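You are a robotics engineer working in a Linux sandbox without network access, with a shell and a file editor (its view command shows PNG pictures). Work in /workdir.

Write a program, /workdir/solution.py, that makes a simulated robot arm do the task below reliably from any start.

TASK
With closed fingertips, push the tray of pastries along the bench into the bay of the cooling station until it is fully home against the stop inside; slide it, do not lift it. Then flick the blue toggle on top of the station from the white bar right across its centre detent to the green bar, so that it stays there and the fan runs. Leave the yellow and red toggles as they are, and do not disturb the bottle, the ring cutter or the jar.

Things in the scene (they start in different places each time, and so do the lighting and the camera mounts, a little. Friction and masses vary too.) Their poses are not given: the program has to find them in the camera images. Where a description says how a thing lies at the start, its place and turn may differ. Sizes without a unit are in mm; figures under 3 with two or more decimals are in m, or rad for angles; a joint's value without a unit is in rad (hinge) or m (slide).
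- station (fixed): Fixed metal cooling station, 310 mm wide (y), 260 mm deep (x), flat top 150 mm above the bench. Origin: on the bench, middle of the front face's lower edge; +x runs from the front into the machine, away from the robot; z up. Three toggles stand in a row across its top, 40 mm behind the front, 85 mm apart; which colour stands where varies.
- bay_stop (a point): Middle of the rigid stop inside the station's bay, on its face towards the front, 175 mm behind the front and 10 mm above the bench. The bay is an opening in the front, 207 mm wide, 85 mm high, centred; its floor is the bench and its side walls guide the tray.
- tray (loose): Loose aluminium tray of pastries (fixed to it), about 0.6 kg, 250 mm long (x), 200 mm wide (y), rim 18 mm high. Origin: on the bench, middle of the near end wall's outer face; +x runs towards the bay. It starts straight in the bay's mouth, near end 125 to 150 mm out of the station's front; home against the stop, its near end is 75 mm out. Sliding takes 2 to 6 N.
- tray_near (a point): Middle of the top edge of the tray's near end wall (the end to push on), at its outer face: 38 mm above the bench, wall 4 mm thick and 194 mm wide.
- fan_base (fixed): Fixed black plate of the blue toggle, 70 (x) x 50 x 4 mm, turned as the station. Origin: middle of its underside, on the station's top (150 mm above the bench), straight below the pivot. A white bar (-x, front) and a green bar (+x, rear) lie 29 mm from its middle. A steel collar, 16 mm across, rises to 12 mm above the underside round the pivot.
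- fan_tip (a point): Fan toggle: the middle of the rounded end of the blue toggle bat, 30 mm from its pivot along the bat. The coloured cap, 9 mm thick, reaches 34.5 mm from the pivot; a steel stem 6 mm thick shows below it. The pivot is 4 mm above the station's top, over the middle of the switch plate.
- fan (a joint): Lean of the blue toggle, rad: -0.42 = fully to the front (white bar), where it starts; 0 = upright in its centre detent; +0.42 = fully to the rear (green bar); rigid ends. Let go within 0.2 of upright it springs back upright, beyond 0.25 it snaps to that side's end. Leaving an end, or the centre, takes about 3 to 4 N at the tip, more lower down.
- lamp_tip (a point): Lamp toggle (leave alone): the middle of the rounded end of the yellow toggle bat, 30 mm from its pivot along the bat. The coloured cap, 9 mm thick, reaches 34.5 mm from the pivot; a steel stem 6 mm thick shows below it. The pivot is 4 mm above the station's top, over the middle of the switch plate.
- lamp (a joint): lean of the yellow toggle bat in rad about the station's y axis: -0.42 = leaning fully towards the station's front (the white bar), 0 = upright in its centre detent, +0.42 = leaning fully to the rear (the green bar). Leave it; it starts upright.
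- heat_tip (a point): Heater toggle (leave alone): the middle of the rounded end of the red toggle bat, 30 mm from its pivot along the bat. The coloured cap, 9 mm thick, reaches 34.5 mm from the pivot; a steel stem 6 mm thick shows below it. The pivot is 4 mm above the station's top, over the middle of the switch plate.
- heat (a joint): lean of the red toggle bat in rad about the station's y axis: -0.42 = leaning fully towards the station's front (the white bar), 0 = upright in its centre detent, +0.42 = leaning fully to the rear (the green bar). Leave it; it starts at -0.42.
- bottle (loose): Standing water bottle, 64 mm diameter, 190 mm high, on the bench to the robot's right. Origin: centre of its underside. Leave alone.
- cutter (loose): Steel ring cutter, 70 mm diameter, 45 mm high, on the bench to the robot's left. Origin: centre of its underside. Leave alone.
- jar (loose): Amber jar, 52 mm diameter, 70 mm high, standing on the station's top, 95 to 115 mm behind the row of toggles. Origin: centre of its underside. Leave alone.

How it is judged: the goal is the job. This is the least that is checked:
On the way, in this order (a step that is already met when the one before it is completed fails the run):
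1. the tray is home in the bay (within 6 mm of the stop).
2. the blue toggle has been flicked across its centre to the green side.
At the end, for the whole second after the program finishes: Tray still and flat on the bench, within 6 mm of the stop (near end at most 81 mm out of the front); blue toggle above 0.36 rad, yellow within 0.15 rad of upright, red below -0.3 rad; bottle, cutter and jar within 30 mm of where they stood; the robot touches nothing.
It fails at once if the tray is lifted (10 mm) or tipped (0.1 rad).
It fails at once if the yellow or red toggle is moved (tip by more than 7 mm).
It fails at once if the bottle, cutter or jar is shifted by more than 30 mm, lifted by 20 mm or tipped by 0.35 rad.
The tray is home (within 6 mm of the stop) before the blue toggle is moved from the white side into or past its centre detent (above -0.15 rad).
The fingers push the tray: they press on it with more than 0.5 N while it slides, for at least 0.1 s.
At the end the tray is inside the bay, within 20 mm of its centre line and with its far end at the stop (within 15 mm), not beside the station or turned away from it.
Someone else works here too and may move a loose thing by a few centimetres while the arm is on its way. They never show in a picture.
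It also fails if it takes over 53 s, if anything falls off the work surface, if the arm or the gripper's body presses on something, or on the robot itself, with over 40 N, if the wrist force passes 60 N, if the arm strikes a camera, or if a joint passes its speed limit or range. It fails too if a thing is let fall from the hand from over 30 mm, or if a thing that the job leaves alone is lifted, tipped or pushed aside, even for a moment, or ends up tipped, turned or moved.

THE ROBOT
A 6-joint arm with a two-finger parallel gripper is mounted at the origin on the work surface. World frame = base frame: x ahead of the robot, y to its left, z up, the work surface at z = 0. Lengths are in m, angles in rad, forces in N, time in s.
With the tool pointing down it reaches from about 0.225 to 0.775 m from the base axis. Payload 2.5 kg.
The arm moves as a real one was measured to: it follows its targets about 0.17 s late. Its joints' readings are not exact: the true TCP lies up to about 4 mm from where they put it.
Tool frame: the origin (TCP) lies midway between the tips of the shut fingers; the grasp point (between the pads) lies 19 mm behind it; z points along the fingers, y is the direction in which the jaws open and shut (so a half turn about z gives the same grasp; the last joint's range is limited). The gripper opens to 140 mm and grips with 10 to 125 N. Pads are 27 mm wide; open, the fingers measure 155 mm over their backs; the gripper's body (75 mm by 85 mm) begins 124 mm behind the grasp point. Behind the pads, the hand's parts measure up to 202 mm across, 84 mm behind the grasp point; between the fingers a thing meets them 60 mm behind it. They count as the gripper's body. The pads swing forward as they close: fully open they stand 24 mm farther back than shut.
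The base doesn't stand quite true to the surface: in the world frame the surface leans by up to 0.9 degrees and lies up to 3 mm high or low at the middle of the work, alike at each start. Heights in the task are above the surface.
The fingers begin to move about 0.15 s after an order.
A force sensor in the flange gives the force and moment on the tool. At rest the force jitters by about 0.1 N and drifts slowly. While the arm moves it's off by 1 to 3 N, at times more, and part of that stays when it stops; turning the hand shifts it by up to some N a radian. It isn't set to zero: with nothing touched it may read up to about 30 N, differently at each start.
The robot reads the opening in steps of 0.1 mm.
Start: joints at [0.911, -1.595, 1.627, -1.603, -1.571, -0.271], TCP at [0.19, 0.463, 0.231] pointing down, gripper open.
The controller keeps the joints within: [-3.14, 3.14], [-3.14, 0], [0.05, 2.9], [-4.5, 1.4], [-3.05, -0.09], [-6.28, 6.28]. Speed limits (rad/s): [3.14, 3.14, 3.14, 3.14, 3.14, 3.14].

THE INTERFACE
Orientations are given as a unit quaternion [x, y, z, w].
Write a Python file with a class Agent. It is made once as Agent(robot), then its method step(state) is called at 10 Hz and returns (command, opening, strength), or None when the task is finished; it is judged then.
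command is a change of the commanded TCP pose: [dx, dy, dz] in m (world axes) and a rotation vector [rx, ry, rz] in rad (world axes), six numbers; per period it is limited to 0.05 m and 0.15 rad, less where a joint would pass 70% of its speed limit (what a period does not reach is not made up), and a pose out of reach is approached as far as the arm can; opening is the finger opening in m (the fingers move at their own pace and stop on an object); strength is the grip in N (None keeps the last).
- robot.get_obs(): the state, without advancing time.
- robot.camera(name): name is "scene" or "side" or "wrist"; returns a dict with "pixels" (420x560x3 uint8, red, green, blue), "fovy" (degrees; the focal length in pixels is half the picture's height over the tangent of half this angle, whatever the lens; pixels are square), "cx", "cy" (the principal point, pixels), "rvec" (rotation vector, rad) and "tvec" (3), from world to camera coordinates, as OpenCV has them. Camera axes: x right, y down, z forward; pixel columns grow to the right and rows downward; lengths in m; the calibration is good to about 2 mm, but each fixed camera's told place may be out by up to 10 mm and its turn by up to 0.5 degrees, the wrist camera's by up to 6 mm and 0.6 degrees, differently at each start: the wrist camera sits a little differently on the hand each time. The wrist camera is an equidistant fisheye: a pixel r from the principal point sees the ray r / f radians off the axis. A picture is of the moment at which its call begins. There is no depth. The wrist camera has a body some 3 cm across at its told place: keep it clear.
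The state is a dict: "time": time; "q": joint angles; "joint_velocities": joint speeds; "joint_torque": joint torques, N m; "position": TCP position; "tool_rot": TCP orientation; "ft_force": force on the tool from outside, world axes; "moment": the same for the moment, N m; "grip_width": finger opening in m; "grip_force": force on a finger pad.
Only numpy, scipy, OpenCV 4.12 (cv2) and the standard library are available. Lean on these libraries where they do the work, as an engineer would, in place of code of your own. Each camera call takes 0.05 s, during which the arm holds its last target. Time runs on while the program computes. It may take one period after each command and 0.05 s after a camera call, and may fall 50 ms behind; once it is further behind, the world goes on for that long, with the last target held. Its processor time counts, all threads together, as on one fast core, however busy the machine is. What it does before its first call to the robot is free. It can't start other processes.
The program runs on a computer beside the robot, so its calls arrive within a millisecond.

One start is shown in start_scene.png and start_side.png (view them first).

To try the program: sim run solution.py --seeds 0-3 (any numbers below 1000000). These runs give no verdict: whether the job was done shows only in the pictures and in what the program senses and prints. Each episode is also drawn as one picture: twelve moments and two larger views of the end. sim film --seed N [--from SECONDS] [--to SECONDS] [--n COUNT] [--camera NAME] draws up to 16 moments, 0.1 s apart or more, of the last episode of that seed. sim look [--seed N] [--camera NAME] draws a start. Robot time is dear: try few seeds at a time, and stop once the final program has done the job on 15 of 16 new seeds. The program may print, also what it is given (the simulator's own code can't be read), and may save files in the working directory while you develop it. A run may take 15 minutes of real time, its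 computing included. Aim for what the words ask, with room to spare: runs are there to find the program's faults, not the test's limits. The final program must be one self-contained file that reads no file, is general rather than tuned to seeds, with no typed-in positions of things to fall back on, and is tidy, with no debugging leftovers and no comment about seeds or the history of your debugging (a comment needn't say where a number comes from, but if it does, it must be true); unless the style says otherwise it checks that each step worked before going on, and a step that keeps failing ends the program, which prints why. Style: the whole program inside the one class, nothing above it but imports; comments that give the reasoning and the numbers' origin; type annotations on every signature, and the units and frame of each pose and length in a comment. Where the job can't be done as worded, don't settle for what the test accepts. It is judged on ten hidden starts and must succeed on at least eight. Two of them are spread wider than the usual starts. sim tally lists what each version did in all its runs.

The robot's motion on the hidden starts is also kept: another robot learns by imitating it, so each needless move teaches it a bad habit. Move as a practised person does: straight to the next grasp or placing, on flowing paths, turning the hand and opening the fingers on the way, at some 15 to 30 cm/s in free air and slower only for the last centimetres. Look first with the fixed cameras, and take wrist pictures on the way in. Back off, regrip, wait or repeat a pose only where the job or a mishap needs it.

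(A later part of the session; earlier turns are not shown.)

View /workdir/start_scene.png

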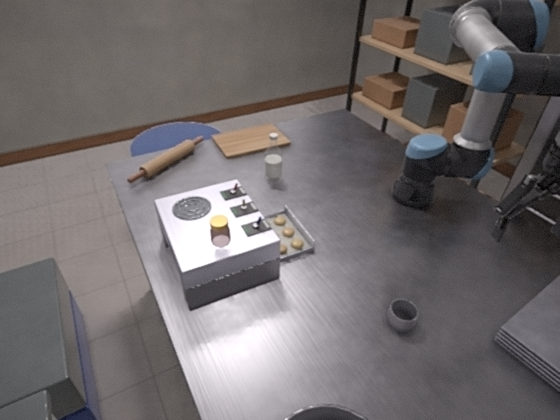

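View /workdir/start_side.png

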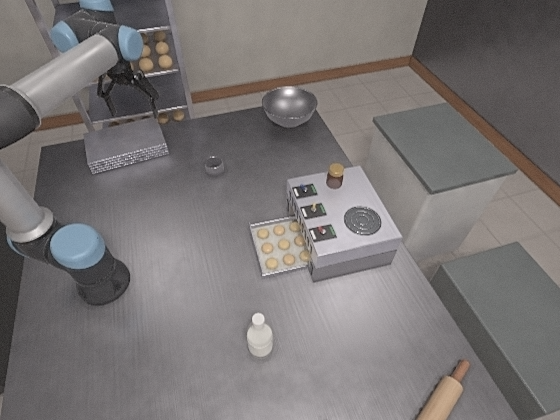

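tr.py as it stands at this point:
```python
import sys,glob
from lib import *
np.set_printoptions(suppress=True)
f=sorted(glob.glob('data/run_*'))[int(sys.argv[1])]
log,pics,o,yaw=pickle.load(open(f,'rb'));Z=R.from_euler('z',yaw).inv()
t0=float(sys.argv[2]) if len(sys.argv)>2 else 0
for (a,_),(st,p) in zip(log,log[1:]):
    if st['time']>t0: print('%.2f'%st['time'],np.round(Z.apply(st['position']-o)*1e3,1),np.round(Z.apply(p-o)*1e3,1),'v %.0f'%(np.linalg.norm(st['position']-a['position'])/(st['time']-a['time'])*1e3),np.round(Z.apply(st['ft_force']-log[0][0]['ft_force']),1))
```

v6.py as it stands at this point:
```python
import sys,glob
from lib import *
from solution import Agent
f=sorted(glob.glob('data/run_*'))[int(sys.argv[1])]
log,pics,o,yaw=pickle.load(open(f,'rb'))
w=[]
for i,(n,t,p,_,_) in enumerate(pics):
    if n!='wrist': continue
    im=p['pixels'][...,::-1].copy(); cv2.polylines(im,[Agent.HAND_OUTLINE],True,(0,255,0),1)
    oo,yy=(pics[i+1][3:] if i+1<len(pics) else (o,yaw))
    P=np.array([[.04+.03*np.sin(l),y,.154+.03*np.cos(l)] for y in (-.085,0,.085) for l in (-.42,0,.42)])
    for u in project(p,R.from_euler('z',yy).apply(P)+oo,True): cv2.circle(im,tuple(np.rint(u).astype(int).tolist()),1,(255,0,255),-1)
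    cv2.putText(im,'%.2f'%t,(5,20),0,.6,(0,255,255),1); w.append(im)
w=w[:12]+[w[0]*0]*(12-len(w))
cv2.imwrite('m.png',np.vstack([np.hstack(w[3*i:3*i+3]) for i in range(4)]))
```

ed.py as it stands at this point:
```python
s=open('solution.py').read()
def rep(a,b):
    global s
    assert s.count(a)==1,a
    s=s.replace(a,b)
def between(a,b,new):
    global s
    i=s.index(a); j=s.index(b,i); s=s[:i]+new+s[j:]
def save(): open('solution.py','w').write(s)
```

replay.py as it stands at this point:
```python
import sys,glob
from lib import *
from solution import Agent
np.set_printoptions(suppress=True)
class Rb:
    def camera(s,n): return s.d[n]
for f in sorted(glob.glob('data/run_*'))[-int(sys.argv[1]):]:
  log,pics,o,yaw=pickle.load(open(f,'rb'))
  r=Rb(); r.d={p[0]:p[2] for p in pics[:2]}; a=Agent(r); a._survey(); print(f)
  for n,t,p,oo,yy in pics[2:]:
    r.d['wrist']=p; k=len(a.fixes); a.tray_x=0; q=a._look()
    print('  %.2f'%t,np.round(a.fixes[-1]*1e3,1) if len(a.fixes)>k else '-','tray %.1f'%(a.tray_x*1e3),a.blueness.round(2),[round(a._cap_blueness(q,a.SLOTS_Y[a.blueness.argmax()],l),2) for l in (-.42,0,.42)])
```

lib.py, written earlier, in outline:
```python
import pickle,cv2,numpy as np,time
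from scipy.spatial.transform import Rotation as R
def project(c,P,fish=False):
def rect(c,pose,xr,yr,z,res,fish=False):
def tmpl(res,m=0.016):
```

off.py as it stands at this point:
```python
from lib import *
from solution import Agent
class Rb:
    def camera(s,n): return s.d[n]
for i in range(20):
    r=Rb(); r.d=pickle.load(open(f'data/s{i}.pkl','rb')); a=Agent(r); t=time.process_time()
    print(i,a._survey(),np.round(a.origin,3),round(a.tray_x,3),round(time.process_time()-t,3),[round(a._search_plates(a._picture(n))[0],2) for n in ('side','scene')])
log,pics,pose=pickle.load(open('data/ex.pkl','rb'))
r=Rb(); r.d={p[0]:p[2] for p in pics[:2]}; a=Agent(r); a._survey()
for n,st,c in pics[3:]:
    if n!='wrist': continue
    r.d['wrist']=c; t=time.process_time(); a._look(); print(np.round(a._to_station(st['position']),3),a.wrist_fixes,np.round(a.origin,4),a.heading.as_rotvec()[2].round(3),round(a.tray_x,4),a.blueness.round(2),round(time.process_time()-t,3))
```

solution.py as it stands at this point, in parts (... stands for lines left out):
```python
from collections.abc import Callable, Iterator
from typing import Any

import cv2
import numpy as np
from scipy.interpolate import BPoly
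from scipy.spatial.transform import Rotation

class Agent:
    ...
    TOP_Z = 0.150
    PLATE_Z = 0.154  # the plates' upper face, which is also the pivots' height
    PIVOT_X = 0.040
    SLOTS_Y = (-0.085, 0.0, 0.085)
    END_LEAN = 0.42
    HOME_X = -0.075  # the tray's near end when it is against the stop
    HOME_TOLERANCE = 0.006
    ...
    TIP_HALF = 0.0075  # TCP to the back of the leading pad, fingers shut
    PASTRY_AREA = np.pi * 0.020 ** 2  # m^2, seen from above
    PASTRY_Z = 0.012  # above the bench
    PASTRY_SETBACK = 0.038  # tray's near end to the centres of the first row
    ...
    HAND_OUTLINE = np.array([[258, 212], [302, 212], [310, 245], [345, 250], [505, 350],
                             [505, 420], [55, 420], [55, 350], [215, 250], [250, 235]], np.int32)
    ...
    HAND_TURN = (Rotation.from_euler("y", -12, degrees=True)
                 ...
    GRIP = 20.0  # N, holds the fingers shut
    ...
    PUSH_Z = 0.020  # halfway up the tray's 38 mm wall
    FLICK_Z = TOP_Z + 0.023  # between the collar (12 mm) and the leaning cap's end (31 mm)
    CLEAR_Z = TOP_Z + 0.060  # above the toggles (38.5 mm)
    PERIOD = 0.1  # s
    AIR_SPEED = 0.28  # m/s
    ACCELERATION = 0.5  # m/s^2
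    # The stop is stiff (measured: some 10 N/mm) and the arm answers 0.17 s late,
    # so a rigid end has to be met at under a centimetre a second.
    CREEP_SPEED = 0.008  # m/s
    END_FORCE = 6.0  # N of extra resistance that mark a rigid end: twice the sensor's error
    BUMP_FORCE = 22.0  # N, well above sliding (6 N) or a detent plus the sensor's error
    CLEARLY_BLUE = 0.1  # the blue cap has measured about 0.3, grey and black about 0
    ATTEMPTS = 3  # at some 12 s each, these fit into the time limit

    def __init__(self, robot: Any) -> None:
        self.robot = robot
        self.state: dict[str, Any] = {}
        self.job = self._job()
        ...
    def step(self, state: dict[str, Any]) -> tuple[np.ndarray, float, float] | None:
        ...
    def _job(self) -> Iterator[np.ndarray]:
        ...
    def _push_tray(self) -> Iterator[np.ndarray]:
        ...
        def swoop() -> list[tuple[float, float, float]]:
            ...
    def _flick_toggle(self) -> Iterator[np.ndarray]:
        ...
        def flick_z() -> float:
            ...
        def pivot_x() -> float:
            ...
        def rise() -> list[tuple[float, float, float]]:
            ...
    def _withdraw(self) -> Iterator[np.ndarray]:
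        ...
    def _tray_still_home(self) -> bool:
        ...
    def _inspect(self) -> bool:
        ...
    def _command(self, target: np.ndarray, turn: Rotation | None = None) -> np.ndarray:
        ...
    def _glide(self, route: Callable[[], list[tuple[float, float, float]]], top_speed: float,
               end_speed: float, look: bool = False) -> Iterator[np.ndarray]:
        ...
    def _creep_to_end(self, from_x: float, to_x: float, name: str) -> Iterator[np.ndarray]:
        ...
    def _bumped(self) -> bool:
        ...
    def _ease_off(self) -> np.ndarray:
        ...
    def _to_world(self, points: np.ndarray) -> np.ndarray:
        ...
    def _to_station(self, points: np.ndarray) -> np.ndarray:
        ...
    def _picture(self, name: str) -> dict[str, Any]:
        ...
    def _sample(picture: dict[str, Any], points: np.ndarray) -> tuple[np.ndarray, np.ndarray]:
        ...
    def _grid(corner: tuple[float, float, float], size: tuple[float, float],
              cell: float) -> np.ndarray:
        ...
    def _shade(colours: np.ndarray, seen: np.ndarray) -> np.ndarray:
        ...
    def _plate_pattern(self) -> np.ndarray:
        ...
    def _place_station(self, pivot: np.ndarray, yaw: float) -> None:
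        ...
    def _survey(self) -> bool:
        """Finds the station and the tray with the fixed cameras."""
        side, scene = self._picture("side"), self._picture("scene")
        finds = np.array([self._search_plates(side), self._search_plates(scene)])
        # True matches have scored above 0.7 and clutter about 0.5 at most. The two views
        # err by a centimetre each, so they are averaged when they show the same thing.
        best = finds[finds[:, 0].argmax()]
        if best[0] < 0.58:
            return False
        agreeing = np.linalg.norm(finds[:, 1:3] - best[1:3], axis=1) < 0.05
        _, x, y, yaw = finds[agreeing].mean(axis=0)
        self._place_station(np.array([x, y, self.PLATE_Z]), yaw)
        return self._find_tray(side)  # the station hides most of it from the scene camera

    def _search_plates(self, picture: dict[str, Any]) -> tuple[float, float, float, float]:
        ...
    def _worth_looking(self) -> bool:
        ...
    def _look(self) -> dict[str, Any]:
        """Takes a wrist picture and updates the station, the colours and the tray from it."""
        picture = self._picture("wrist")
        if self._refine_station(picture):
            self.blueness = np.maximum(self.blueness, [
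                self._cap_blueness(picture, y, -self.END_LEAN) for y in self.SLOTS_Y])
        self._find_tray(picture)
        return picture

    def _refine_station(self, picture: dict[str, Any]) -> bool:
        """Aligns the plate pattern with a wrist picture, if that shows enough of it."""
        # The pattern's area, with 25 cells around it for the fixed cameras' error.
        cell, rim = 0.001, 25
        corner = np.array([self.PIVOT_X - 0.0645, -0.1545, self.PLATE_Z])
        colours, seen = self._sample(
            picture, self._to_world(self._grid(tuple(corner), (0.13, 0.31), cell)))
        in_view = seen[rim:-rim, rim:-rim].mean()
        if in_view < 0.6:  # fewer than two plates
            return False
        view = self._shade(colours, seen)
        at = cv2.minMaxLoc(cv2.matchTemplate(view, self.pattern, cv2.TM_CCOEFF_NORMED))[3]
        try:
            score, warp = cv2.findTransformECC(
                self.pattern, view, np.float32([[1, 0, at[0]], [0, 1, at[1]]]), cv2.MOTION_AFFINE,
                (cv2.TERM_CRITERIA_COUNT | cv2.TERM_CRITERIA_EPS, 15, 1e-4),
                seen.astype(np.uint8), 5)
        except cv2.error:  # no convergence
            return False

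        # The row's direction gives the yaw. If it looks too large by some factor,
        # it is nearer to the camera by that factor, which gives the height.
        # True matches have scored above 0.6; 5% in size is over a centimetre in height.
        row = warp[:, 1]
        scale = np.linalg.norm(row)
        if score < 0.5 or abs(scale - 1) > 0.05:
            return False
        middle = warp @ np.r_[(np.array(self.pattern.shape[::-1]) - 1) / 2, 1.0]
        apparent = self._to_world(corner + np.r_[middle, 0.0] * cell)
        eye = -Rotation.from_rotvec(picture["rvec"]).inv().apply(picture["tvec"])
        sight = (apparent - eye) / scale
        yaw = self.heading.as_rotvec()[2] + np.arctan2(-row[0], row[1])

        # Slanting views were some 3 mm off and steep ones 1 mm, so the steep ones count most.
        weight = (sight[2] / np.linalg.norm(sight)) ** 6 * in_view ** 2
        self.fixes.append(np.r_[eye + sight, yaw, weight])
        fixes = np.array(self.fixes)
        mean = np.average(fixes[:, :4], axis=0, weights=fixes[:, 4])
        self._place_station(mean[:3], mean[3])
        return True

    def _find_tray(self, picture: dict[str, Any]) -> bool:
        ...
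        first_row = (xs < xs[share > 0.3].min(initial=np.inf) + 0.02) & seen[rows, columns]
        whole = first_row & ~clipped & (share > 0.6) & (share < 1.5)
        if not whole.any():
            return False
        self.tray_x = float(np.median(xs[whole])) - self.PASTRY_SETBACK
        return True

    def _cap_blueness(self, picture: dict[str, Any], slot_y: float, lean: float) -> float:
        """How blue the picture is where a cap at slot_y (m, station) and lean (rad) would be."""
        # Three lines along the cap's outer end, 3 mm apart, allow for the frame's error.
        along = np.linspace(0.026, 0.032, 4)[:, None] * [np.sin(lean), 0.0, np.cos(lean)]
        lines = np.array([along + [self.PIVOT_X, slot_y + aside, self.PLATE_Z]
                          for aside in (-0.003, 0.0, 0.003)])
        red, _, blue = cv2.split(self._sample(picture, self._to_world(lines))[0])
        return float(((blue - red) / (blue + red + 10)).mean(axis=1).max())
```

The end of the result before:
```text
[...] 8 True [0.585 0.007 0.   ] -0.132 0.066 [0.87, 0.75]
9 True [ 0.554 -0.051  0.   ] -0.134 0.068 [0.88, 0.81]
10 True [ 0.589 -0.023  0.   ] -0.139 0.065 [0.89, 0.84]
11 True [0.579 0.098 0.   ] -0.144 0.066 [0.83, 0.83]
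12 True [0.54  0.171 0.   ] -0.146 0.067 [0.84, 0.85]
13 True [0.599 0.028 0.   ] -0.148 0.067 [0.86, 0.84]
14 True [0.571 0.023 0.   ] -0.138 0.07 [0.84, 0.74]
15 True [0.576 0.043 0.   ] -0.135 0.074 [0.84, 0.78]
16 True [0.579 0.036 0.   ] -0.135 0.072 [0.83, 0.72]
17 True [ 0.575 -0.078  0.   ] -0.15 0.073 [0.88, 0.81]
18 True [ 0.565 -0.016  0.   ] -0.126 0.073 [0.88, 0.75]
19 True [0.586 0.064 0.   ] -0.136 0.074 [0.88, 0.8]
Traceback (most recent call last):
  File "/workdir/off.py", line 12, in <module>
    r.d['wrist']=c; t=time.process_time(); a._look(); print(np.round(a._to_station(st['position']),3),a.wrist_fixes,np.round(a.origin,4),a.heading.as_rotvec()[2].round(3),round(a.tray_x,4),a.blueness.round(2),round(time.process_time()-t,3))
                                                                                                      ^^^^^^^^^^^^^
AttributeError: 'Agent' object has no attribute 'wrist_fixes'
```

```bash
cd /workdir; cat solution.py wrap.txt > dbg.py; sim run dbg.py --seeds 12-14 | cut -c1-150;  sim run dbg.py --seeds 16-18 | cut -c1-150
```

```text
seed 12: ran (11.32 s, 0.07 s of it while the program computed)
  peaks (forces smoothed over 0.04 s; joint_speed as a share of its limit): {'wrist_N': 26.73, 'joint_speed': 0.28}
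  printed:
    survey [539.5 171.3   0. ] yaw -0.140 tray -146.0
    look t=1.07 tcp [-287.  142.  235.] fix 1 [576.8, 162.2, 153.8, -129.8, 46.5] yaw -0.130 tray -141.3 [0.   0.   0.31] cpu 0.014
    look t=1.43 tcp [-237.   76.  212.] fix 1 [577.7, 162.1, 153.5, -132.9, 48.8] yaw -0.131 tray -141.3 [0.   0.   0.31] cpu 0.011
    look t=1.77 tcp [-204.   27.  154.] fix 1 [579.4, 162.0, 153.8, -132.8, 35.3] yaw -0.132 tray -140.9 [0.   0.   0.35] cpu 0.016
    look t=2.12 tcp [-187.    6.   84.] fix 1 [564.2, 164.4, 154.1, -131.2, 6.7] yaw -0.132 tray -139.6 [0.   0.   0.35] cpu 0.010
    look t=2.48 tcp [-175.    1.   35.] fix 0  yaw -0.132 tray -138.7 [0.   0.   0.35] cpu 0.010
    ease t=5.72 [-77.7  -0.1  19.9] stop err 4.8
    look t=6.42 tcp [-86.  21.  77.] fix 1 [579.1, 162.8, 156.4, -131.8, 16.9] yaw -0.132 tray -72.2 [0.   0.   0.37] cpu 0.015
    look t=6.78 tcp [-75.  57. 144.] fix 0  yaw -0.132 tray -72.2 [0.   0.   0.37] cpu 0.007
    look t=7.12 tcp [-35.  82. 174.] fix 0  yaw -0.132 tray -72.2 [0.   0.   0.37] cpu 0.005
    ease t=9.07 [ 41.3  85.1 172.8] past pivot 4.2
    look t=9.97 tcp [ 12.  85. 209.] fix 0  yaw -0.132 tray -73.4 [0.   0.   0.37] cpu 0.006
    leans [-0.04, 0.22, 0.3]
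    Done: the tray is home and the blue toggle is at the green bar.
seed 13: ran (10.97 s, 0.07 s of it while the program computed)
  peaks (forces smoothed over 0.04 s; joint_speed as a share of its limit): {'wrist_N': 17.45, 'joint_speed': 0.33}
  printed:
    survey [598.9  28.3   0. ] yaw -0.100 tray -147.8
    look t=1.67 tcp [-285.  134.  224.] fix 1 [647.9, 23.9, 153.4, -108.2, 20.6] yaw -0.108 tray -150.1 [0.   0.25 0.  ] cpu 0.018
    look t=2.02 tcp [-239.   69.  191.] fix 1 [647.8, 24.8, 155.1, -104.3, 33.8] yaw -0.106 tray -149.7 [0.   0.28 0.  ] cpu 0.016
    look t=2.37 tcp [-208.   22.  131.] fix 1 [646.6, 25.1, 157.3, -113.5, 22.3] yaw -0.108 tray -148.8 [0.   0.32 0.  ] cpu 0.014
    look t=2.72 tcp [-193.    4.   68.] fix 0  yaw -0.108 tray -149.1 [0.   0.32 0.  ] cpu 0.009
    ease t=5.27 [-86.3  -0.2  20. ] stop err -3.8
    look t=5.97 tcp [-94.  -0.  81.] fix 1 [646.2, 25.0, 157.5, -109.1, 27.9] yaw -0.108 tray -75.7 [0.   0.33 0.  ] cpu 0.011
    look t=6.32 tcp [-75.  -0. 151.] fix 1 [646.1, 25.8, 157.1, -104.7, 118.5] yaw -0.106 tray -74.5 [0.   0.33 0.  ] cpu 0.011
    look t=6.67 tcp [-31.  -0. 173.] fix 1 [645.6, 26.2, 157.6, -100.5, 172.9] yaw -0.104 tray -74.0 [0.   0.33 0.  ] cpu 0.010
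    ease t=8.72 [ 35.8   0.  171.2] past pivot 5.7
    look t=9.62 tcp [  7.   0. 209.] fix 0  yaw -0.104 tray -73.6 [0.   0.33 0.  ] cpu 0.005
    leans [-0.03, 0.26, 0.27]
    Done: the tray is home and the blue toggle is at the green bar.
seed 14: ran (18.76 s, 0.06 s of it while the program computed)
  peaks (forces smoothed over 0.04 s; joint_speed as a share of its limit): {'wrist_N': 21.54, 'joint_speed': 0.45}
  printed:
    survey [570.7  22.9   0. ] yaw 0.140 tray -137.5
    look t=1.96 tcp [-208.  112.  206.] fix 1 [605.1, 26.3, 154.7, 136.3, 26.2] yaw 0.136 tray -137.5 [0.   0.   0.13] cpu 0.022
    look t=2.31 tcp [-197.   44.  161.] fix 1 [610.3, 25.2, 151.8, 127.0, 33.7] yaw 0.131 tray -133.5 [0.   0.   0.21] cpu 0.015
    look t=2.66 tcp [-181.   11.   94.] fix 1 [593.4, 22.7, 152.0, 151.5, 13.7] yaw 0.135 tray -130.0 [0.   0.   0.21] cpu 0.018
    look t=3.01 tcp [-168.    1.   41.] fix 0  yaw 0.135 tray -129.6 [0.   0.   0.21] cpu 0.009
    ease t=6.06 [-78.4  -0.3  19.9] stop err 4.1
    look t=6.76 tcp [-88.  21.  77.] fix 1 [609.2, 25.3, 154.4, 134.1, 16.8] yaw 0.135 tray -71.1 [0.   0.   0.22] cpu 0.013
    look t=7.11 tcp [-76.  57. 144.] fix 0  yaw 0.135 tray -71.1 [0.   0.   0.22] cpu 0.005
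    look t=7.46 tcp [-36.  81. 175.] fix 0  yaw 0.135 tray -71.1 [0.   0.   0.22] cpu 0.005
    ease t=9.31 [ 39.2  85.  173.2] past pivot 3.4
    look t=10.21 tcp [ 10.  85. 209.] fix 0  yaw 0.135 tray -72.8 [0.   0.   0.22] cpu 0.006
    The blue toggle is not at the green bar.
    leans [-0.04, 0.02, 0.06]
    look t=10.21 tcp [ 10.  85. 209.] fix 0  yaw 0.135 tray -72.8 [0.   0.   0.22] cpu 0.006
    look t=10.61 tcp [ -2.  85. 210.] fix 0  yaw 0.135 tray -73.0 [0.   0.   0.22] cpu 0.007
    look t=10.96 tcp [-34.  85. 196.] fix 0  yaw 0.135 tray -73.0 [0.   0.   0.22] cpu 0.008
    ease t=12.91 [ 39.2  85.  173.2] past pivot 3.4
    look t=13.81 tcp [ 10.  85. 209.] fix 0  yaw 0.135 tray -72.8 [0.   0.   0.22] cpu 0.007
    The blue toggle is not at the green bar.
    leans [-0.04, 0.03, 0.05]
    look t=13.81 tcp [ 10.  85. 209.] fix 0  yaw 0.135 tray -72.9 [0.   0.   0.22] cpu 0.010
    look t=14.21 tcp [ -2.  85. 210.] fix 0  yaw 0.135 tray -73.0 [0.   0.   0.22] cpu 0.008
    look t=14.56 tcp [-34.  85. 196.] fix 0  yaw 0.135 tray -73.0 [0.   0.   0.22] cpu 0.007
    ease t=16.51 [ 39.2  85.  173.2] past pivot 3.4
    look t=17.41 tcp [ 10.  85. 209.] fix 0  yaw 0.135 tray -72.9 [0.   0.   0.22] cpu 0.005
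    The blue toggle is not at the green bar.
    leans [-0.05, 0.02, 0.05]
    Giving up after 3 attempts, for the reasons above.
seed 12 drawn, picture: /workdir/pics/film_29_12.png
seed 13 drawn, picture: /workdir/pics/film_29_13.png
seed 14 drawn, picture: /workdir/pics/film_29_14.png
3 run
seed 16: ran (11.46 s, 0.06 s of it while the program computed)
  peaks (forces smoothed over 0.04 s; joint_speed as a share of its limit): {'wrist_N': 25.06, 'joint_speed': 0.36}
  printed:
    survey [579.2  36.1   0. ] yaw -0.040 tray -134.7
    look t=1.66 tcp [-244.  147.  220.] fix 1 [608.2, 25.3, 157.1, -58.3, 20.9] yaw -0.058 tray -134.7 [0.   0.   0.25] cpu 0.019
    look t=2.01 tcp [-215.   75.  192.] fix 1 [612.3, 24.0, 154.3, -63.6, 34.2] yaw -0.062 tray -133.9 [0.   0.   0.25] cpu 0.011
    look t=2.36 tcp [-191.   24.  132.] fix 1 [610.7, 24.7, 156.8, -62.0, 26.6] yaw -0.062 tray -133.6 [0.   0.   0.27] cpu 0.012
    look t=2.71 tcp [-178.    4.   68.] fix 0  yaw -0.062 tray -133.6 [0.   0.   0.27] cpu 0.008
    ease t=5.86 [-80.    0.1  20. ] stop err 2.5
    look t=6.56 tcp [-88.  21.  77.] fix 1 [609.7, 25.2, 157.9, -58.9, 17.8] yaw -0.061 tray -74.1 [0.  0.  0.3] cpu 0.013
    look t=6.91 tcp [-76.  57. 144.] fix 0  yaw -0.061 tray -74.1 [0.  0.  0.3] cpu 0.008
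    look t=7.26 tcp [-36.  81. 173.] fix 0  yaw -0.061 tray -74.1 [0.  0.  0.3] cpu 0.007
    ease t=9.21 [ 40.1  85.  171.6] past pivot 4.9
    look t=10.11 tcp [ 11.  85. 209.] fix 0  yaw -0.061 tray -73.8 [0.  0.  0.3] cpu 0.008
    leans [-0.02, 0.22, 0.23]
    Done: the tray is home and the blue toggle is at the green bar.
seed 17: ran (11.96 s, 0.06 s of it while the program computed)
  peaks (forces smoothed over 0.04 s; joint_speed as a share of its limit): {'wrist_N': 25.24, 'joint_speed': 0.39}
  printed:
    survey [575.3 -77.9   0. ] yaw -0.060 tray -149.5
    look t=1.96 tcp [-253.  153.  217.] fix 1 [610.9, -74.7, 156.7, -53.5, 14.4] yaw -0.053 tray -149.5 [0. 0. 0.] cpu 0.017
    look t=2.31 tcp [-228.   80.  189.] fix 1 [613.5, -75.2, 155.7, -63.5, 29.0] yaw -0.060 tray -145.1 [0.16 0.   0.  ] cpu 0.013
    look t=2.66 tcp [-204.   26.  133.] fix 1 [611.9, -74.5, 158.5, -60.4, 23.3] yaw -0.060 tray -144.2 [0.31 0.   0.  ] cpu 0.015
    look t=3.01 tcp [-189.    5.   70.] fix 0  yaw -0.060 tray -144.2 [0.31 0.   0.  ] cpu 0.005
    ease t=6.16 [-80.9  -0.3  19.9] stop err 1.6
    look t=6.86 tcp [-89. -22.  77.] fix 1 [611.9, -73.6, 158.5, -66.0, 37.9] yaw -0.062 tray -74.1 [0.31 0.   0.  ] cpu 0.015
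    look t=7.21 tcp [-76. -59. 142.] fix 1 [611.2, -73.1, 160.1, -60.9, 209.8] yaw -0.061 tray -73.2 [0.33 0.   0.  ] cpu 0.012
    look t=7.56 tcp [-37. -82. 172.] fix 1 [612.1, -73.1, 159.4, -61.8, 361.4] yaw -0.062 tray -72.3 [0.33 0.   0.  ] cpu 0.011
    ease t=9.71 [ 41.2 -85.  170.1] past pivot 6.5
    look t=10.61 tcp [ 12. -86. 209.] fix 1 [612.0, -72.1, 159.7, -61.7, 514.0] yaw -0.062 tray -71.9 [0.33 0.   0.  ] cpu 0.012
    leans [-0.03, 0.29, 0.3]
    Done: the tray is home and the blue toggle is at the green bar.
seed 18: ran (11.31 s, 0.06 s of it while the program computed)
  peaks (forces smoothed over 0.04 s; joint_speed as a share of its limit): {'wrist_N': 18.56, 'joint_speed': 0.32}
  printed:
    survey [565.  -15.6   0. ] yaw -0.180 tray -126.0
    look t=1.66 tcp [-266.  177.  225.] fix 1 [599.4, -40.5, 155.8, -167.4, 16.1] yaw -0.167 tray -126.0 [0.   0.   0.39] cpu 0.012
    look t=2.01 tcp [-225.   98.  202.] fix 1 [601.1, -41.1, 155.1, -178.5, 27.7] yaw -0.174 tray -126.5 [0.   0.   0.39] cpu 0.012
    look t=2.36 tcp [-192.   35.  152.] fix 1 [602.3, -40.7, 155.2, -181.9, 33.7] yaw -0.178 tray -125.9 [0.   0.   0.46] cpu 0.012
    look t=2.71 tcp [-174.    7.   85.] fix 1 [598.5, -39.5, 156.4, -174.8, 9.1] yaw -0.177 tray -125.1 [0.   0.   0.46] cpu 0.022
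    look t=3.06 tcp [-161.    1.   36.] fix 0  yaw -0.177 tray -124.6 [0.   0.   0.46] cpu 0.006
    ease t=5.71 [-81.5  -0.2  19.9] stop err 1.0
    look t=6.41 tcp [-90.  21.  77.] fix 1 [601.9, -38.9, 158.7, -179.5, 16.7] yaw -0.178 tray -73.9 [0.   0.   0.46] cpu 0.014
    look t=6.76 tcp [-78.  57. 144.] fix 0  yaw -0.178 tray -73.9 [0.   0.   0.46] cpu 0.008
    look t=7.11 tcp [-38.  81. 173.] fix 0  yaw -0.178 tray -73.9 [0.   0.   0.46] cpu 0.007
    ease t=9.06 [ 37.4  85.1 171.7] past pivot 4.0
    look t=9.96 tcp [  8.  85. 209.] fix 0  yaw -0.178 tray -75.1 [0.   0.   0.46] cpu 0.008
    leans [-0.02, 0.38, 0.4]
    Done: the tray is home and the blue toggle is at the green bar.
seed 16 drawn, picture: /workdir/pics/film_32_16.png
seed 17 drawn, picture: /workdir/pics/film_32_17.png
seed 18 drawn, picture: /workdir/pics/film_32_18.png
3 run
```

```bash
cd /workdir; for i in -6 -5 -4; do python tr.py $i | tail -1; done; for i in -6 -5 -4; do python v6.py $i; cp m.png m$i.png; done; python - <<'E'
import glob,pickle
for f in sorted(glob.glob('data/run_*'))[-6:]: print(f,pickle.load(open(f,'rb'))[0][-1][0]['time'])
E
```

View /workdir/m-4.png

```text
9.62 [  6.5   0.  209.1] [  6.   0. 210.] v 23 [ 0.5  0.  -0.1]
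9.97 [ 11.9  85.2 209.2] [ 11.4  85.1 210. ] v 21 [-0.8  0.3 -0.5]
17.41 [  9.9  85.  209.2] [  9.4  85.  210. ] v 21 [ 0.6  0.6 -0. ]
data/run_1799219433013.pkl 9.6167
data/run_1799219433449.pkl 9.975
data/run_1799219438342.pkl 17.4083
data/run_1799219449796.pkl 10.1083
data/run_1799219450295.pkl 10.6083
data/run_1799219455327.pkl 9.9583
```

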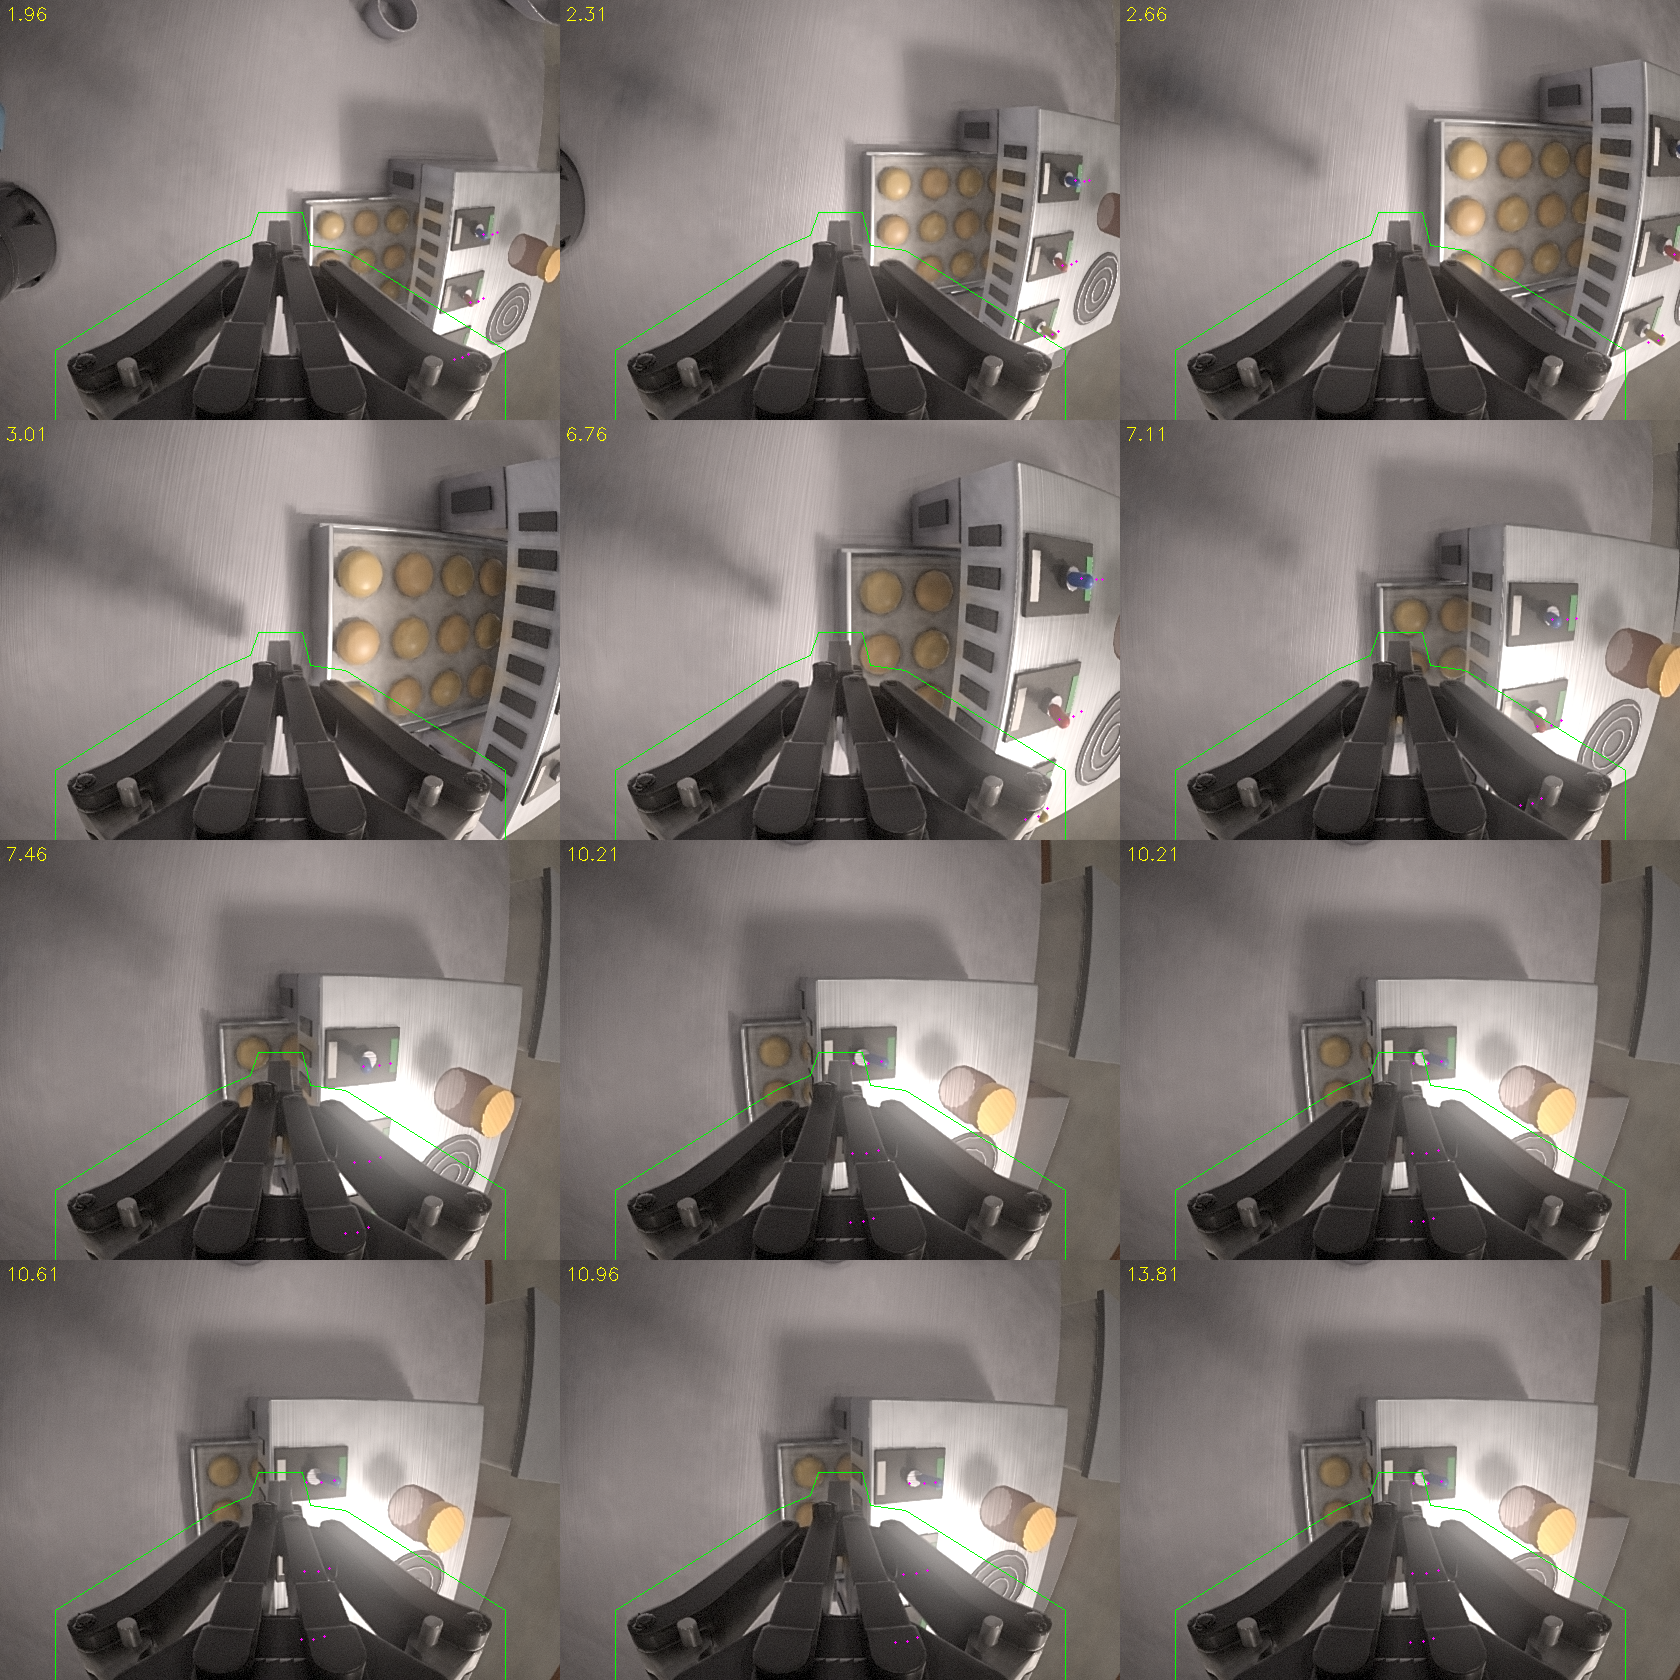

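```bash
cd /workdir; python - <<'E'
from ed import *
between("    def _cap_blueness(","        # Three lines along",'''    def _note_colours(self, picture: dict[str, Any]) -> None:
        """Looks for the blue cap in each slot, leaning to the front as it starts."""
        self.blueness = np.maximum(self.blueness, [
            self._cap_blueness(picture, y, -self.END_LEAN) for y in self.SLOTS_Y])

    def _cap_blueness(self, picture: dict[str, Any], slot_y: float, lean: float) -> float:
        """Grey levels by which a cap at slot_y (m, station) and lean (rad) is bluer than its plate.

        A difference against the plate outlasts both tinted light and the white veil of glare.
        """
''')
s2=s
import ed
i=ed.s.index("        red, _, blue = cv2.split(self._sample(picture, self._to_world(lines))")
ed.s=ed.s[:i]+'''        plate = self._grid((self.PIVOT_X - 0.02, slot_y - 0.02, self.PLATE_Z), (0.04, 0.04), 0.004)
        on_cap, on_plate = (self._sample(picture, self._to_world(points))[0] @ [-1, 0, 1]
                            for points in (lines, plate))  # blue minus red
        return float(on_cap.mean(axis=1).max() - np.median(on_plate))
'''
rep('''            self.blueness = np.maximum(self.blueness, [
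                self._cap_blueness(picture, y, -self.END_LEAN) for y in self.SLOTS_Y])
        self._find''','''            self._note_colours(picture)
        self._find''')
rep('''        _, x, y, yaw = finds[agreeing].mean(axis=0)
''','''        for picture, (_, x, y, yaw) in compress(zip((side, scene), finds), agreeing):
            self._place_station(np.array([x, y, self.PLATE_Z]), yaw)
            self._note_colours(picture)
        _, x, y, yaw = finds[agreeing].mean(axis=0)
''')
rep("from typing import Any","from itertools import compress\nfrom typing import Any")
rep('''        in_view = seen[rim:-rim, rim:-rim].mean()
        if in_view < 0.6:  # fewer than two plates
''','''        # About two plates have to show from front to back, or the fit can slide along x.
        in_view = seen[rim:-rim, rim:-rim].mean(axis=0).min()
        if in_view < 0.5:
''')
rep("CLEARLY_BLUE = 0.1 ","CLEARLY_BLUE = 14.0 ")
save()
E
sed -i 's/a.blueness.round(2)/a.blueness.round()/; s/,l),2) for/,l)) for/' replay.py; python replay.py 11; cat > off.py <<'E'
from lib import *
from solution import Agent
class Rb:
    def camera(s,n): return s.d[n]
for i in range(20):
    r=Rb(); r.d=pickle.load(open(f'data/s{i}.pkl','rb')); a=Agent(r)
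    print(i,a._survey(),np.round(a.origin,3),round(a.tray_x,3),a.blueness.round())
E
python off.py
```

```text
data/run_1799219155945.pkl
  1.60 [ 615.6  -22.6  150.7 -189.7   12.3] tray -130.7 [31.  0.  0.] [0, -2, -5]
  1.95 [ 617.2  -22.8  150.9 -188.6   26.2] tray -130.5 [59.  0.  0.] [59, 0, -6]
  2.30 [ 617.2  -22.4  152.7 -186.1   27.5] tray -129.7 [64.  0.  0.] [64, 2, -7]
  2.65 - tray -128.8 [64.  0.  0.] [64, 19, -5]
  3.00 - tray -128.1 [64.  0.  0.] [6, 6, 6]
  5.35 - tray -73.0 [64.  0.  0.] [6, 6, -6]
  7.10 [ 616.1  -21.7  154.1 -189.   138.4] tray -75.5 [72.  0.  0.] [72, 0, -1]
  7.45 [ 616.   -21.7  154.5 -189.4  163.5] tray -74.9 [72.  0.  0.] [71, 0, -2]
  7.80 [ 616.   -21.7  154.9 -191.   278.1] tray -74.9 [72.  0.  0.] [72, 2, 0]
  8.15 [ 616.2  -21.8  155.8 -191.5  296.9] tray -74.6 [80.  0.  0.] [80, -1, 4]
  8.50 [ 616.8  -22.1  155.2 -191.1  253.8] tray -74.6 [80.  0.  0.] [80, 0, 4]
  10.35 [ 616.1  -21.9  156.5 -192.4  403.7] tray -74.8 [80.  0.  0.] [3, 83, 2]
  11.10 [ 616.   -21.8  156.5 -191.8  353.9] tray -74.9 [80.  0.  0.] [4, 80, 6]
  11.45 [ 615.9  -21.6  156.1 -191.6  359.3] tray -74.8 [80.  0.  0.] [8, 80, 6]
  11.80 [ 616.4  -21.9  155.9 -191.5  347.3] tray -74.6 [80.  0.  0.] [9, 78, 10]
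  13.75 [ 615.9  -21.9  156.7 -192.8  404.5] tray -74.8 [80.  0.  0.] [2, 83, 1]
data/run_1799219304861.pkl
  1.67 [ 615.6  -22.6  150.7 -189.3   12.3] tray -130.7 [31.  0.  0.] [-1, -2, -5]
  2.02 [ 617.1  -22.8  150.9 -188.5   26.3] tray -130.5 [58.  0.  0.] [58, -1, -6]
  2.37 [ 617.1  -22.3  152.8 -186.    27.5] tray -129.7 [66.  0.  0.] [66, 2, -7]
  2.72 - tray -128.8 [66.  0.  0.] [65, 18, -6]
  3.07 - tray -128.0 [66.  0.  0.] [7, 7, 7]
  5.62 - tray -72.7 [66.  0.  0.] [6, 6, -6]
  5.97 - tray -73.1 [66.  0.  0.] [62, 2, -5]
  6.32 [ 618.   -22.5  154.6 -189.8   26.6] tray -74.4 [66.  0.  0.] [66, 1, -6]
  6.67 [ 616.7  -22.2  155.4 -189.3  155. ] tray -75.2 [78.  0.  0.] [78, 4, -4]
  7.02 [ 616.7  -22.1  155.2 -191.6  294.9] tray -75.1 [82.  0.  0.] [82, 0, 6]
  9.87 [ 616.3  -22.   155.6 -192.   422.6] tray -75.2 [82.  0.  0.] [0, 76, 81]
data/run_1799219305084.pkl
  1.66 [584.1 152.2 149.7 183.5  32.6] tray -143.9 [ 0.  0. 63.] [63, 3, -5]
  2.01 [583.1 152.5 151.8 182.4  26.1] tray -143.0 [ 0.  0. 66.] [66, 7, -4]
  2.36 - tray -142.6 [ 0.  0. 66.] [0, 0, 0]
  2.71 - tray -142.5 [ 0.  0. 66.] [0, 0, 0]
  6.06 - tray -75.0 [ 0.  0. 66.] [0, 0, 0]
  6.41 - tray -75.2 [ 0.  0. 66.] [6, 6, 6]
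  6.76 [582.  152.5 153.8 185.4  12.5] tray -75.8 [ 0.  0. 71.] [71, 7, -4]
  7.11 - tray 0.0 [ 0.  0. 71.] [74, 2, -4]
  7.46 - tray 0.0 [ 0.  0. 71.] [75, 0, 4]
  10.21 - tray -77.2 [ 0.  0. 71.] [0, 77, 70]
data/run_1799219310136.pkl
  1.66 [620.9  51.7 152.9  35.4  16. ] tray 0.0 [ 4.  0. 47.] [47, 2, -5]
  2.01 [624.7  51.1 151.1  37.4  28.4] tray -149.8 [ 4.  0. 50.] [50, 2, -5]
  2.36 [623.5  51.7 154.4  31.6  19.6] tray -149.1 [ 4.  0. 50.] [46, 9, -3]
  2.71 - tray -148.8 [ 4.  0. 50.] [0, 0, 0]
  4.66 [621.3  51.6 154.6  35.   96.5] tray -148.3 [ 4.  0. 50.] [46, 3, -5]
  4.66 [621.3  51.6 154.7  35.1  96.2] tray -148.1 [ 4.  0. 50.] [46, 3, -6]
  5.06 [621.1  51.8 154.6  34.3  97.8] tray -148.2 [ 4.  0. 50.] [48, 4, -6]
  5.41 [621.2  51.8 154.7  37.5  61.1] tray -148.1 [ 4.  0. 50.] [45, 1, -6]
  5.76 [623.9  51.5 154.6  32.9  11.1] tray -147.8 [ 4.  0. 50.] [30, 8, 8]
  6.11 - tray -148.2 [ 4.  0. 50.] [0, 0, 0]
  9.26 - tray -74.0 [ 4.  0. 50.] [0, 0, 0]
  9.61 - tray -74.2 [ 4.  0. 50.] [7, 7, 7]
  9.96 [623.4  51.6 155.   44.4  12.4] tray -74.3 [ 4.  0. 50.] [45, 6, -5]
  10.31 - tray 0.0 [ 4.  0. 50.] [53, 4, -2]
  10.66 - tray 0.0 [ 4.  0. 50.] [60, 0, 6]
  13.61 - tray -75.7 [ 4.  0. 50.] [1, 34, 57]
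data/run_1799219311266.pkl
  1.67 [ 630.6    8.7  152.1 -172.1   18.4] tray -134.6 [ 0. 64.  0.] [64, 2, -5]
  2.02 [ 634.7    7.2  149.4 -170.4   27. ] tray -135.8 [ 0. 72.  0.] [72, 4, -5]
  2.37 [ 632.8    8.8  151.9 -175.    20.9] tray -135.7 [ 0. 72.  0.] [70, 9, -4]
  2.72 - tray -135.3 [ 0. 72.  0.] [6, 6, 6]
  5.47 - tray -74.8 [ 0. 72.  0.] [9, 9, 9]
  5.82 - tray -74.9 [ 0. 72.  0.] [10, 10, 10]
  6.17 [ 632.3    9.8  154.  -179.1   20.8] tray -74.4 [ 0. 84.  0.] [84, 14, -4]
  6.52 [ 632.    10.4  154.2 -176.2   87.8] tray -74.0 [ 0. 84.  0.] [82, 1, 0]
  6.87 [ 631.7   10.8  154.6 -173.3  140. ] tray -72.9 [ 0. 85.  0.] [85, -1, 6]
  9.52 - tray -73.3 [ 0. 85.  0.] [2, 54, 79]
data/run_1799219433013.pkl
  1.67 [ 647.9   23.9  153.4 -108.2   15.4] tray -150.1 [ 0. 54.  0.] [54, 3, -2]
  2.02 [ 647.8   24.8  155.1 -104.3   26.5] tray -149.8 [ 0. 61.  0.] [61, 4, -3]
  2.37 [ 646.6   25.1  157.3 -113.4   18.5] tray -148.8 [ 0. 71.  0.] [71, 14, -2]
  2.72 - tray -149.1 [ 0. 71.  0.] [0, 0, 0]
  5.97 [ 646.3   25.   157.4 -110.    20.9] tray -75.8 [ 0. 71.  0.] [70, 2, -3]
  6.32 [ 646.1   25.8  157.1 -104.7   87. ] tray -74.5 [ 1. 78.  0.] [78, 4, 1]
  6.67 [ 645.6   26.2  157.6 -100.6  139.8] tray -73.9 [ 1. 79.  0.] [79, 0, 7]
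  9.62 - tray -73.6 [ 1. 79.  0.] [0, 62, 78]
data/run_1799219433449.pkl
  1.07 [ 576.8  162.2  153.8 -129.8   39. ] tray -141.3 [ 0.  0. 48.] [48, 3, -6]
  1.43 [ 577.7  162.1  153.5 -132.9   37.8] tray -141.3 [ 0.  0. 58.] [58, 4, -8]
  1.77 [ 579.4  162.   153.8 -132.8   28.5] tray -140.9 [ 0.  0. 63.] [63, 5, -8]
  2.12 - tray -139.9 [ 0.  0. 63.] [0, 0, 0]
  2.48 - tray -139.5 [ 0.  0. 63.] [0, 0, 0]
  6.42 [ 579.1  162.8  156.4 -132.7   12. ] tray -72.8 [ 0.  0. 67.] [67, 24, -8]
  6.78 - tray 0.0 [ 0.  0. 67.] [66, 4, 1]
  7.12 - tray 0.0 [ 0.  0. 67.] [72, 0, 8]
  9.97 - tray -74.2 [ 0.  0. 67.] [0, 53, 71]
data/run_1799219438342.pkl
  1.96 [605.1  26.3 154.7 136.3  18.6] tray 0.0 [ 1.  0. 40.] [40, 4, -1]
  2.31 [610.3  25.2 151.8 127.   26.2] tray -133.5 [ 6.  0. 49.] [49, 7, 0]
  2.66 [593.4  22.7 152.  151.3   5.1] tray -130.8 [ 6.  0. 49.] [11, 11, 11]
  3.01 - tray -130.8 [ 6.  0. 49.] [0, 0, 0]
  6.76 [608.7  25.3 154.8 134.1  12.1] tray -72.1 [ 6.  0. 51.] [51, 22, 1]
  7.11 - tray 0.0 [ 6.  0. 51.] [32, 2, 2]
  7.46 - tray 0.0 [ 6.  0. 51.] [30, 0, 2]
  10.21 - tray -74.1 [ 6.  0. 51.] [0, 19, 30]
  10.21 - tray -74.0 [ 6.  0. 51.] [0, 20, 30]
  10.61 - tray -74.0 [ 6.  0. 51.] [0, 17, 28]
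  10.96 - tray 0.0 [ 6.  0. 51.] [0, 18, 23]
  13.81 - tray -74.0 [ 6.  0. 51.] [0, 18, 29]
  13.81 - tray -74.0 [ 6.  0. 51.] [0, 20, 29]
  14.21 - tray -74.1 [ 6.  0. 51.] [1, 18, 28]
  14.56 - tray 0.0 [ 6.  0. 51.] [0, 18, 24]
  17.41 - tray -74.0 [ 6.  0. 51.] [0, 19, 30]
data/run_1799219449796.pkl
  1.66 [608.2  25.3 157.1 -58.3  14.9] tray 0.0 [ 1.  0. 49.] [49, 3, -4]
  2.01 [612.3  24.  154.3 -63.6  26. ] tray -133.9 [ 1.  0. 52.] [52, 5, -4]
  2.36 [610.8  24.7 156.8 -61.9  21.1] tray -133.7 [ 1.  0. 56.] [56, 9, -2]
  2.71 - tray -133.7 [ 1.  0. 56.] [0, 0, 0]
  6.56 [609.7  25.2 157.9 -58.8  12.6] tray -74.1 [ 1.  0. 73.] [73, 4, -3]
  6.91 - tray 0.0 [ 1.  0. 73.] [70, 4, -2]
  7.26 - tray 0.0 [ 1.  0. 73.] [69, 0, 6]
  10.11 - tray -73.8 [ 1.  0. 73.] [0, 56, 66]
data/run_1799219450295.pkl
  1.96 [610.9 -74.7 156.7 -53.5  10. ] tray 0.0 [33.  0.  0.] [-2, -2, -1]
  2.31 [613.5 -75.2 155.7 -63.5  22.4] tray -145.1 [38.  0.  0.] [38, 1, -1]
  2.66 [611.9 -74.5 158.5 -60.6  18.9] tray -144.2 [68.  0.  0.] [68, 7, 1]
  3.01 - tray -144.2 [68.  0.  0.] [64, 12, 5]
  6.86 [612.  -73.6 158.5 -65.6  29.1] tray -74.1 [68.  0.  0.] [0, 0, -1]
  7.21 [611.2 -73.1 160.1 -60.9 157.4] tray -73.2 [81.  0.  0.] [81, 4, 2]
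  7.56 [612.1 -73.  159.4 -61.9 289.6] tray -72.3 [82.  0.  1.] [82, -1, 7]
  10.61 [612.  -72.1 159.7 -61.8 429.3] tray -71.9 [82.  0.  1.] [1, 67, 82]
data/run_1799219455327.pkl
  1.66 [ 599.4  -40.5  155.8 -167.4   11.5] tray 0.0 [ 2.  0. 53.] [53, -1, -8]
  2.01 [ 601.1  -41.1  155.1 -178.5   20.6] tray -126.6 [ 2.  0. 77.] [77, -5, -13]
  2.36 [ 602.3  -40.7  155.2 -181.9   26.2] tray -126.3 [ 2.  0. 77.] [72, 2, -5]
  2.71 - tray -125.3 [ 2.  0. 77.] [7, 7, 7]
  3.06 - tray -124.8 [ 2.  0. 77.] [0, 0, 0]
  6.41 [ 602.   -38.9  158.7 -179.7   11.9] tray -74.2 [ 2.  0. 77.] [75, 26, -2]
  6.76 - tray 0.0 [ 2.  0. 77.] [72, 4, -4]
  7.11 - tray 0.0 [ 2.  0. 77.] [74, 0, 4]
  9.96 - tray -75.1 [ 2.  0. 77.] [1, 70, 67]
0 True [ 0.569 -0.018  0.   ] -0.125 [32.  0.  0.]
1 True [0.554 0.144 0.   ] -0.148 [ 0.  0. 36.]
2 True [0.599 0.033 0.   ] -0.129 [ 0. 46.  0.]
3 True [0.586 0.048 0.   ] -0.147 [ 0.  0. 32.]
4 True [0.597 0.147 0.   ] -0.15 [ 0.  0. 43.]
5 True [ 0.612 -0.034  0.   ] -0.135 [ 0. 22.  0.]
6 True [0.568 0.075 0.   ] -0.125 [ 0. 20.  0.]
7 True [ 0.564 -0.022  0.   ] -0.14 [ 0.  0. 62.]
8 True [0.585 0.007 0.   ] -0.132 [ 4.  0. 31.]
9 True [ 0.554 -0.051  0.   ] -0.134 [35.  0.  0.]
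10 True [ 0.589 -0.023  0.   ] -0.139 [ 0.  0. 39.]
11 True [0.579 0.098 0.   ] -0.144 [32.  0.  0.]
12 True [0.54  0.171 0.   ] -0.146 [ 0.  0. 29.]
13 True [0.599 0.028 0.   ] -0.148 [ 0. 46.  0.]
14 True [0.571 0.023 0.   ] -0.138 [ 0.  0. 33.]
15 True [0.576 0.043 0.   ] -0.135 [ 0.  0. 42.]
16 True [0.579 0.036 0.   ] -0.135 [ 0.  0. 39.]
17 True [ 0.575 -0.078  0.   ] -0.15 [32.  0.  0.]
18 True [ 0.565 -0.016  0.   ] -0.126 [ 0.  0. 27.]
19 True [0.586 0.064 0.   ] -0.136 [29.  0.  6.]
```

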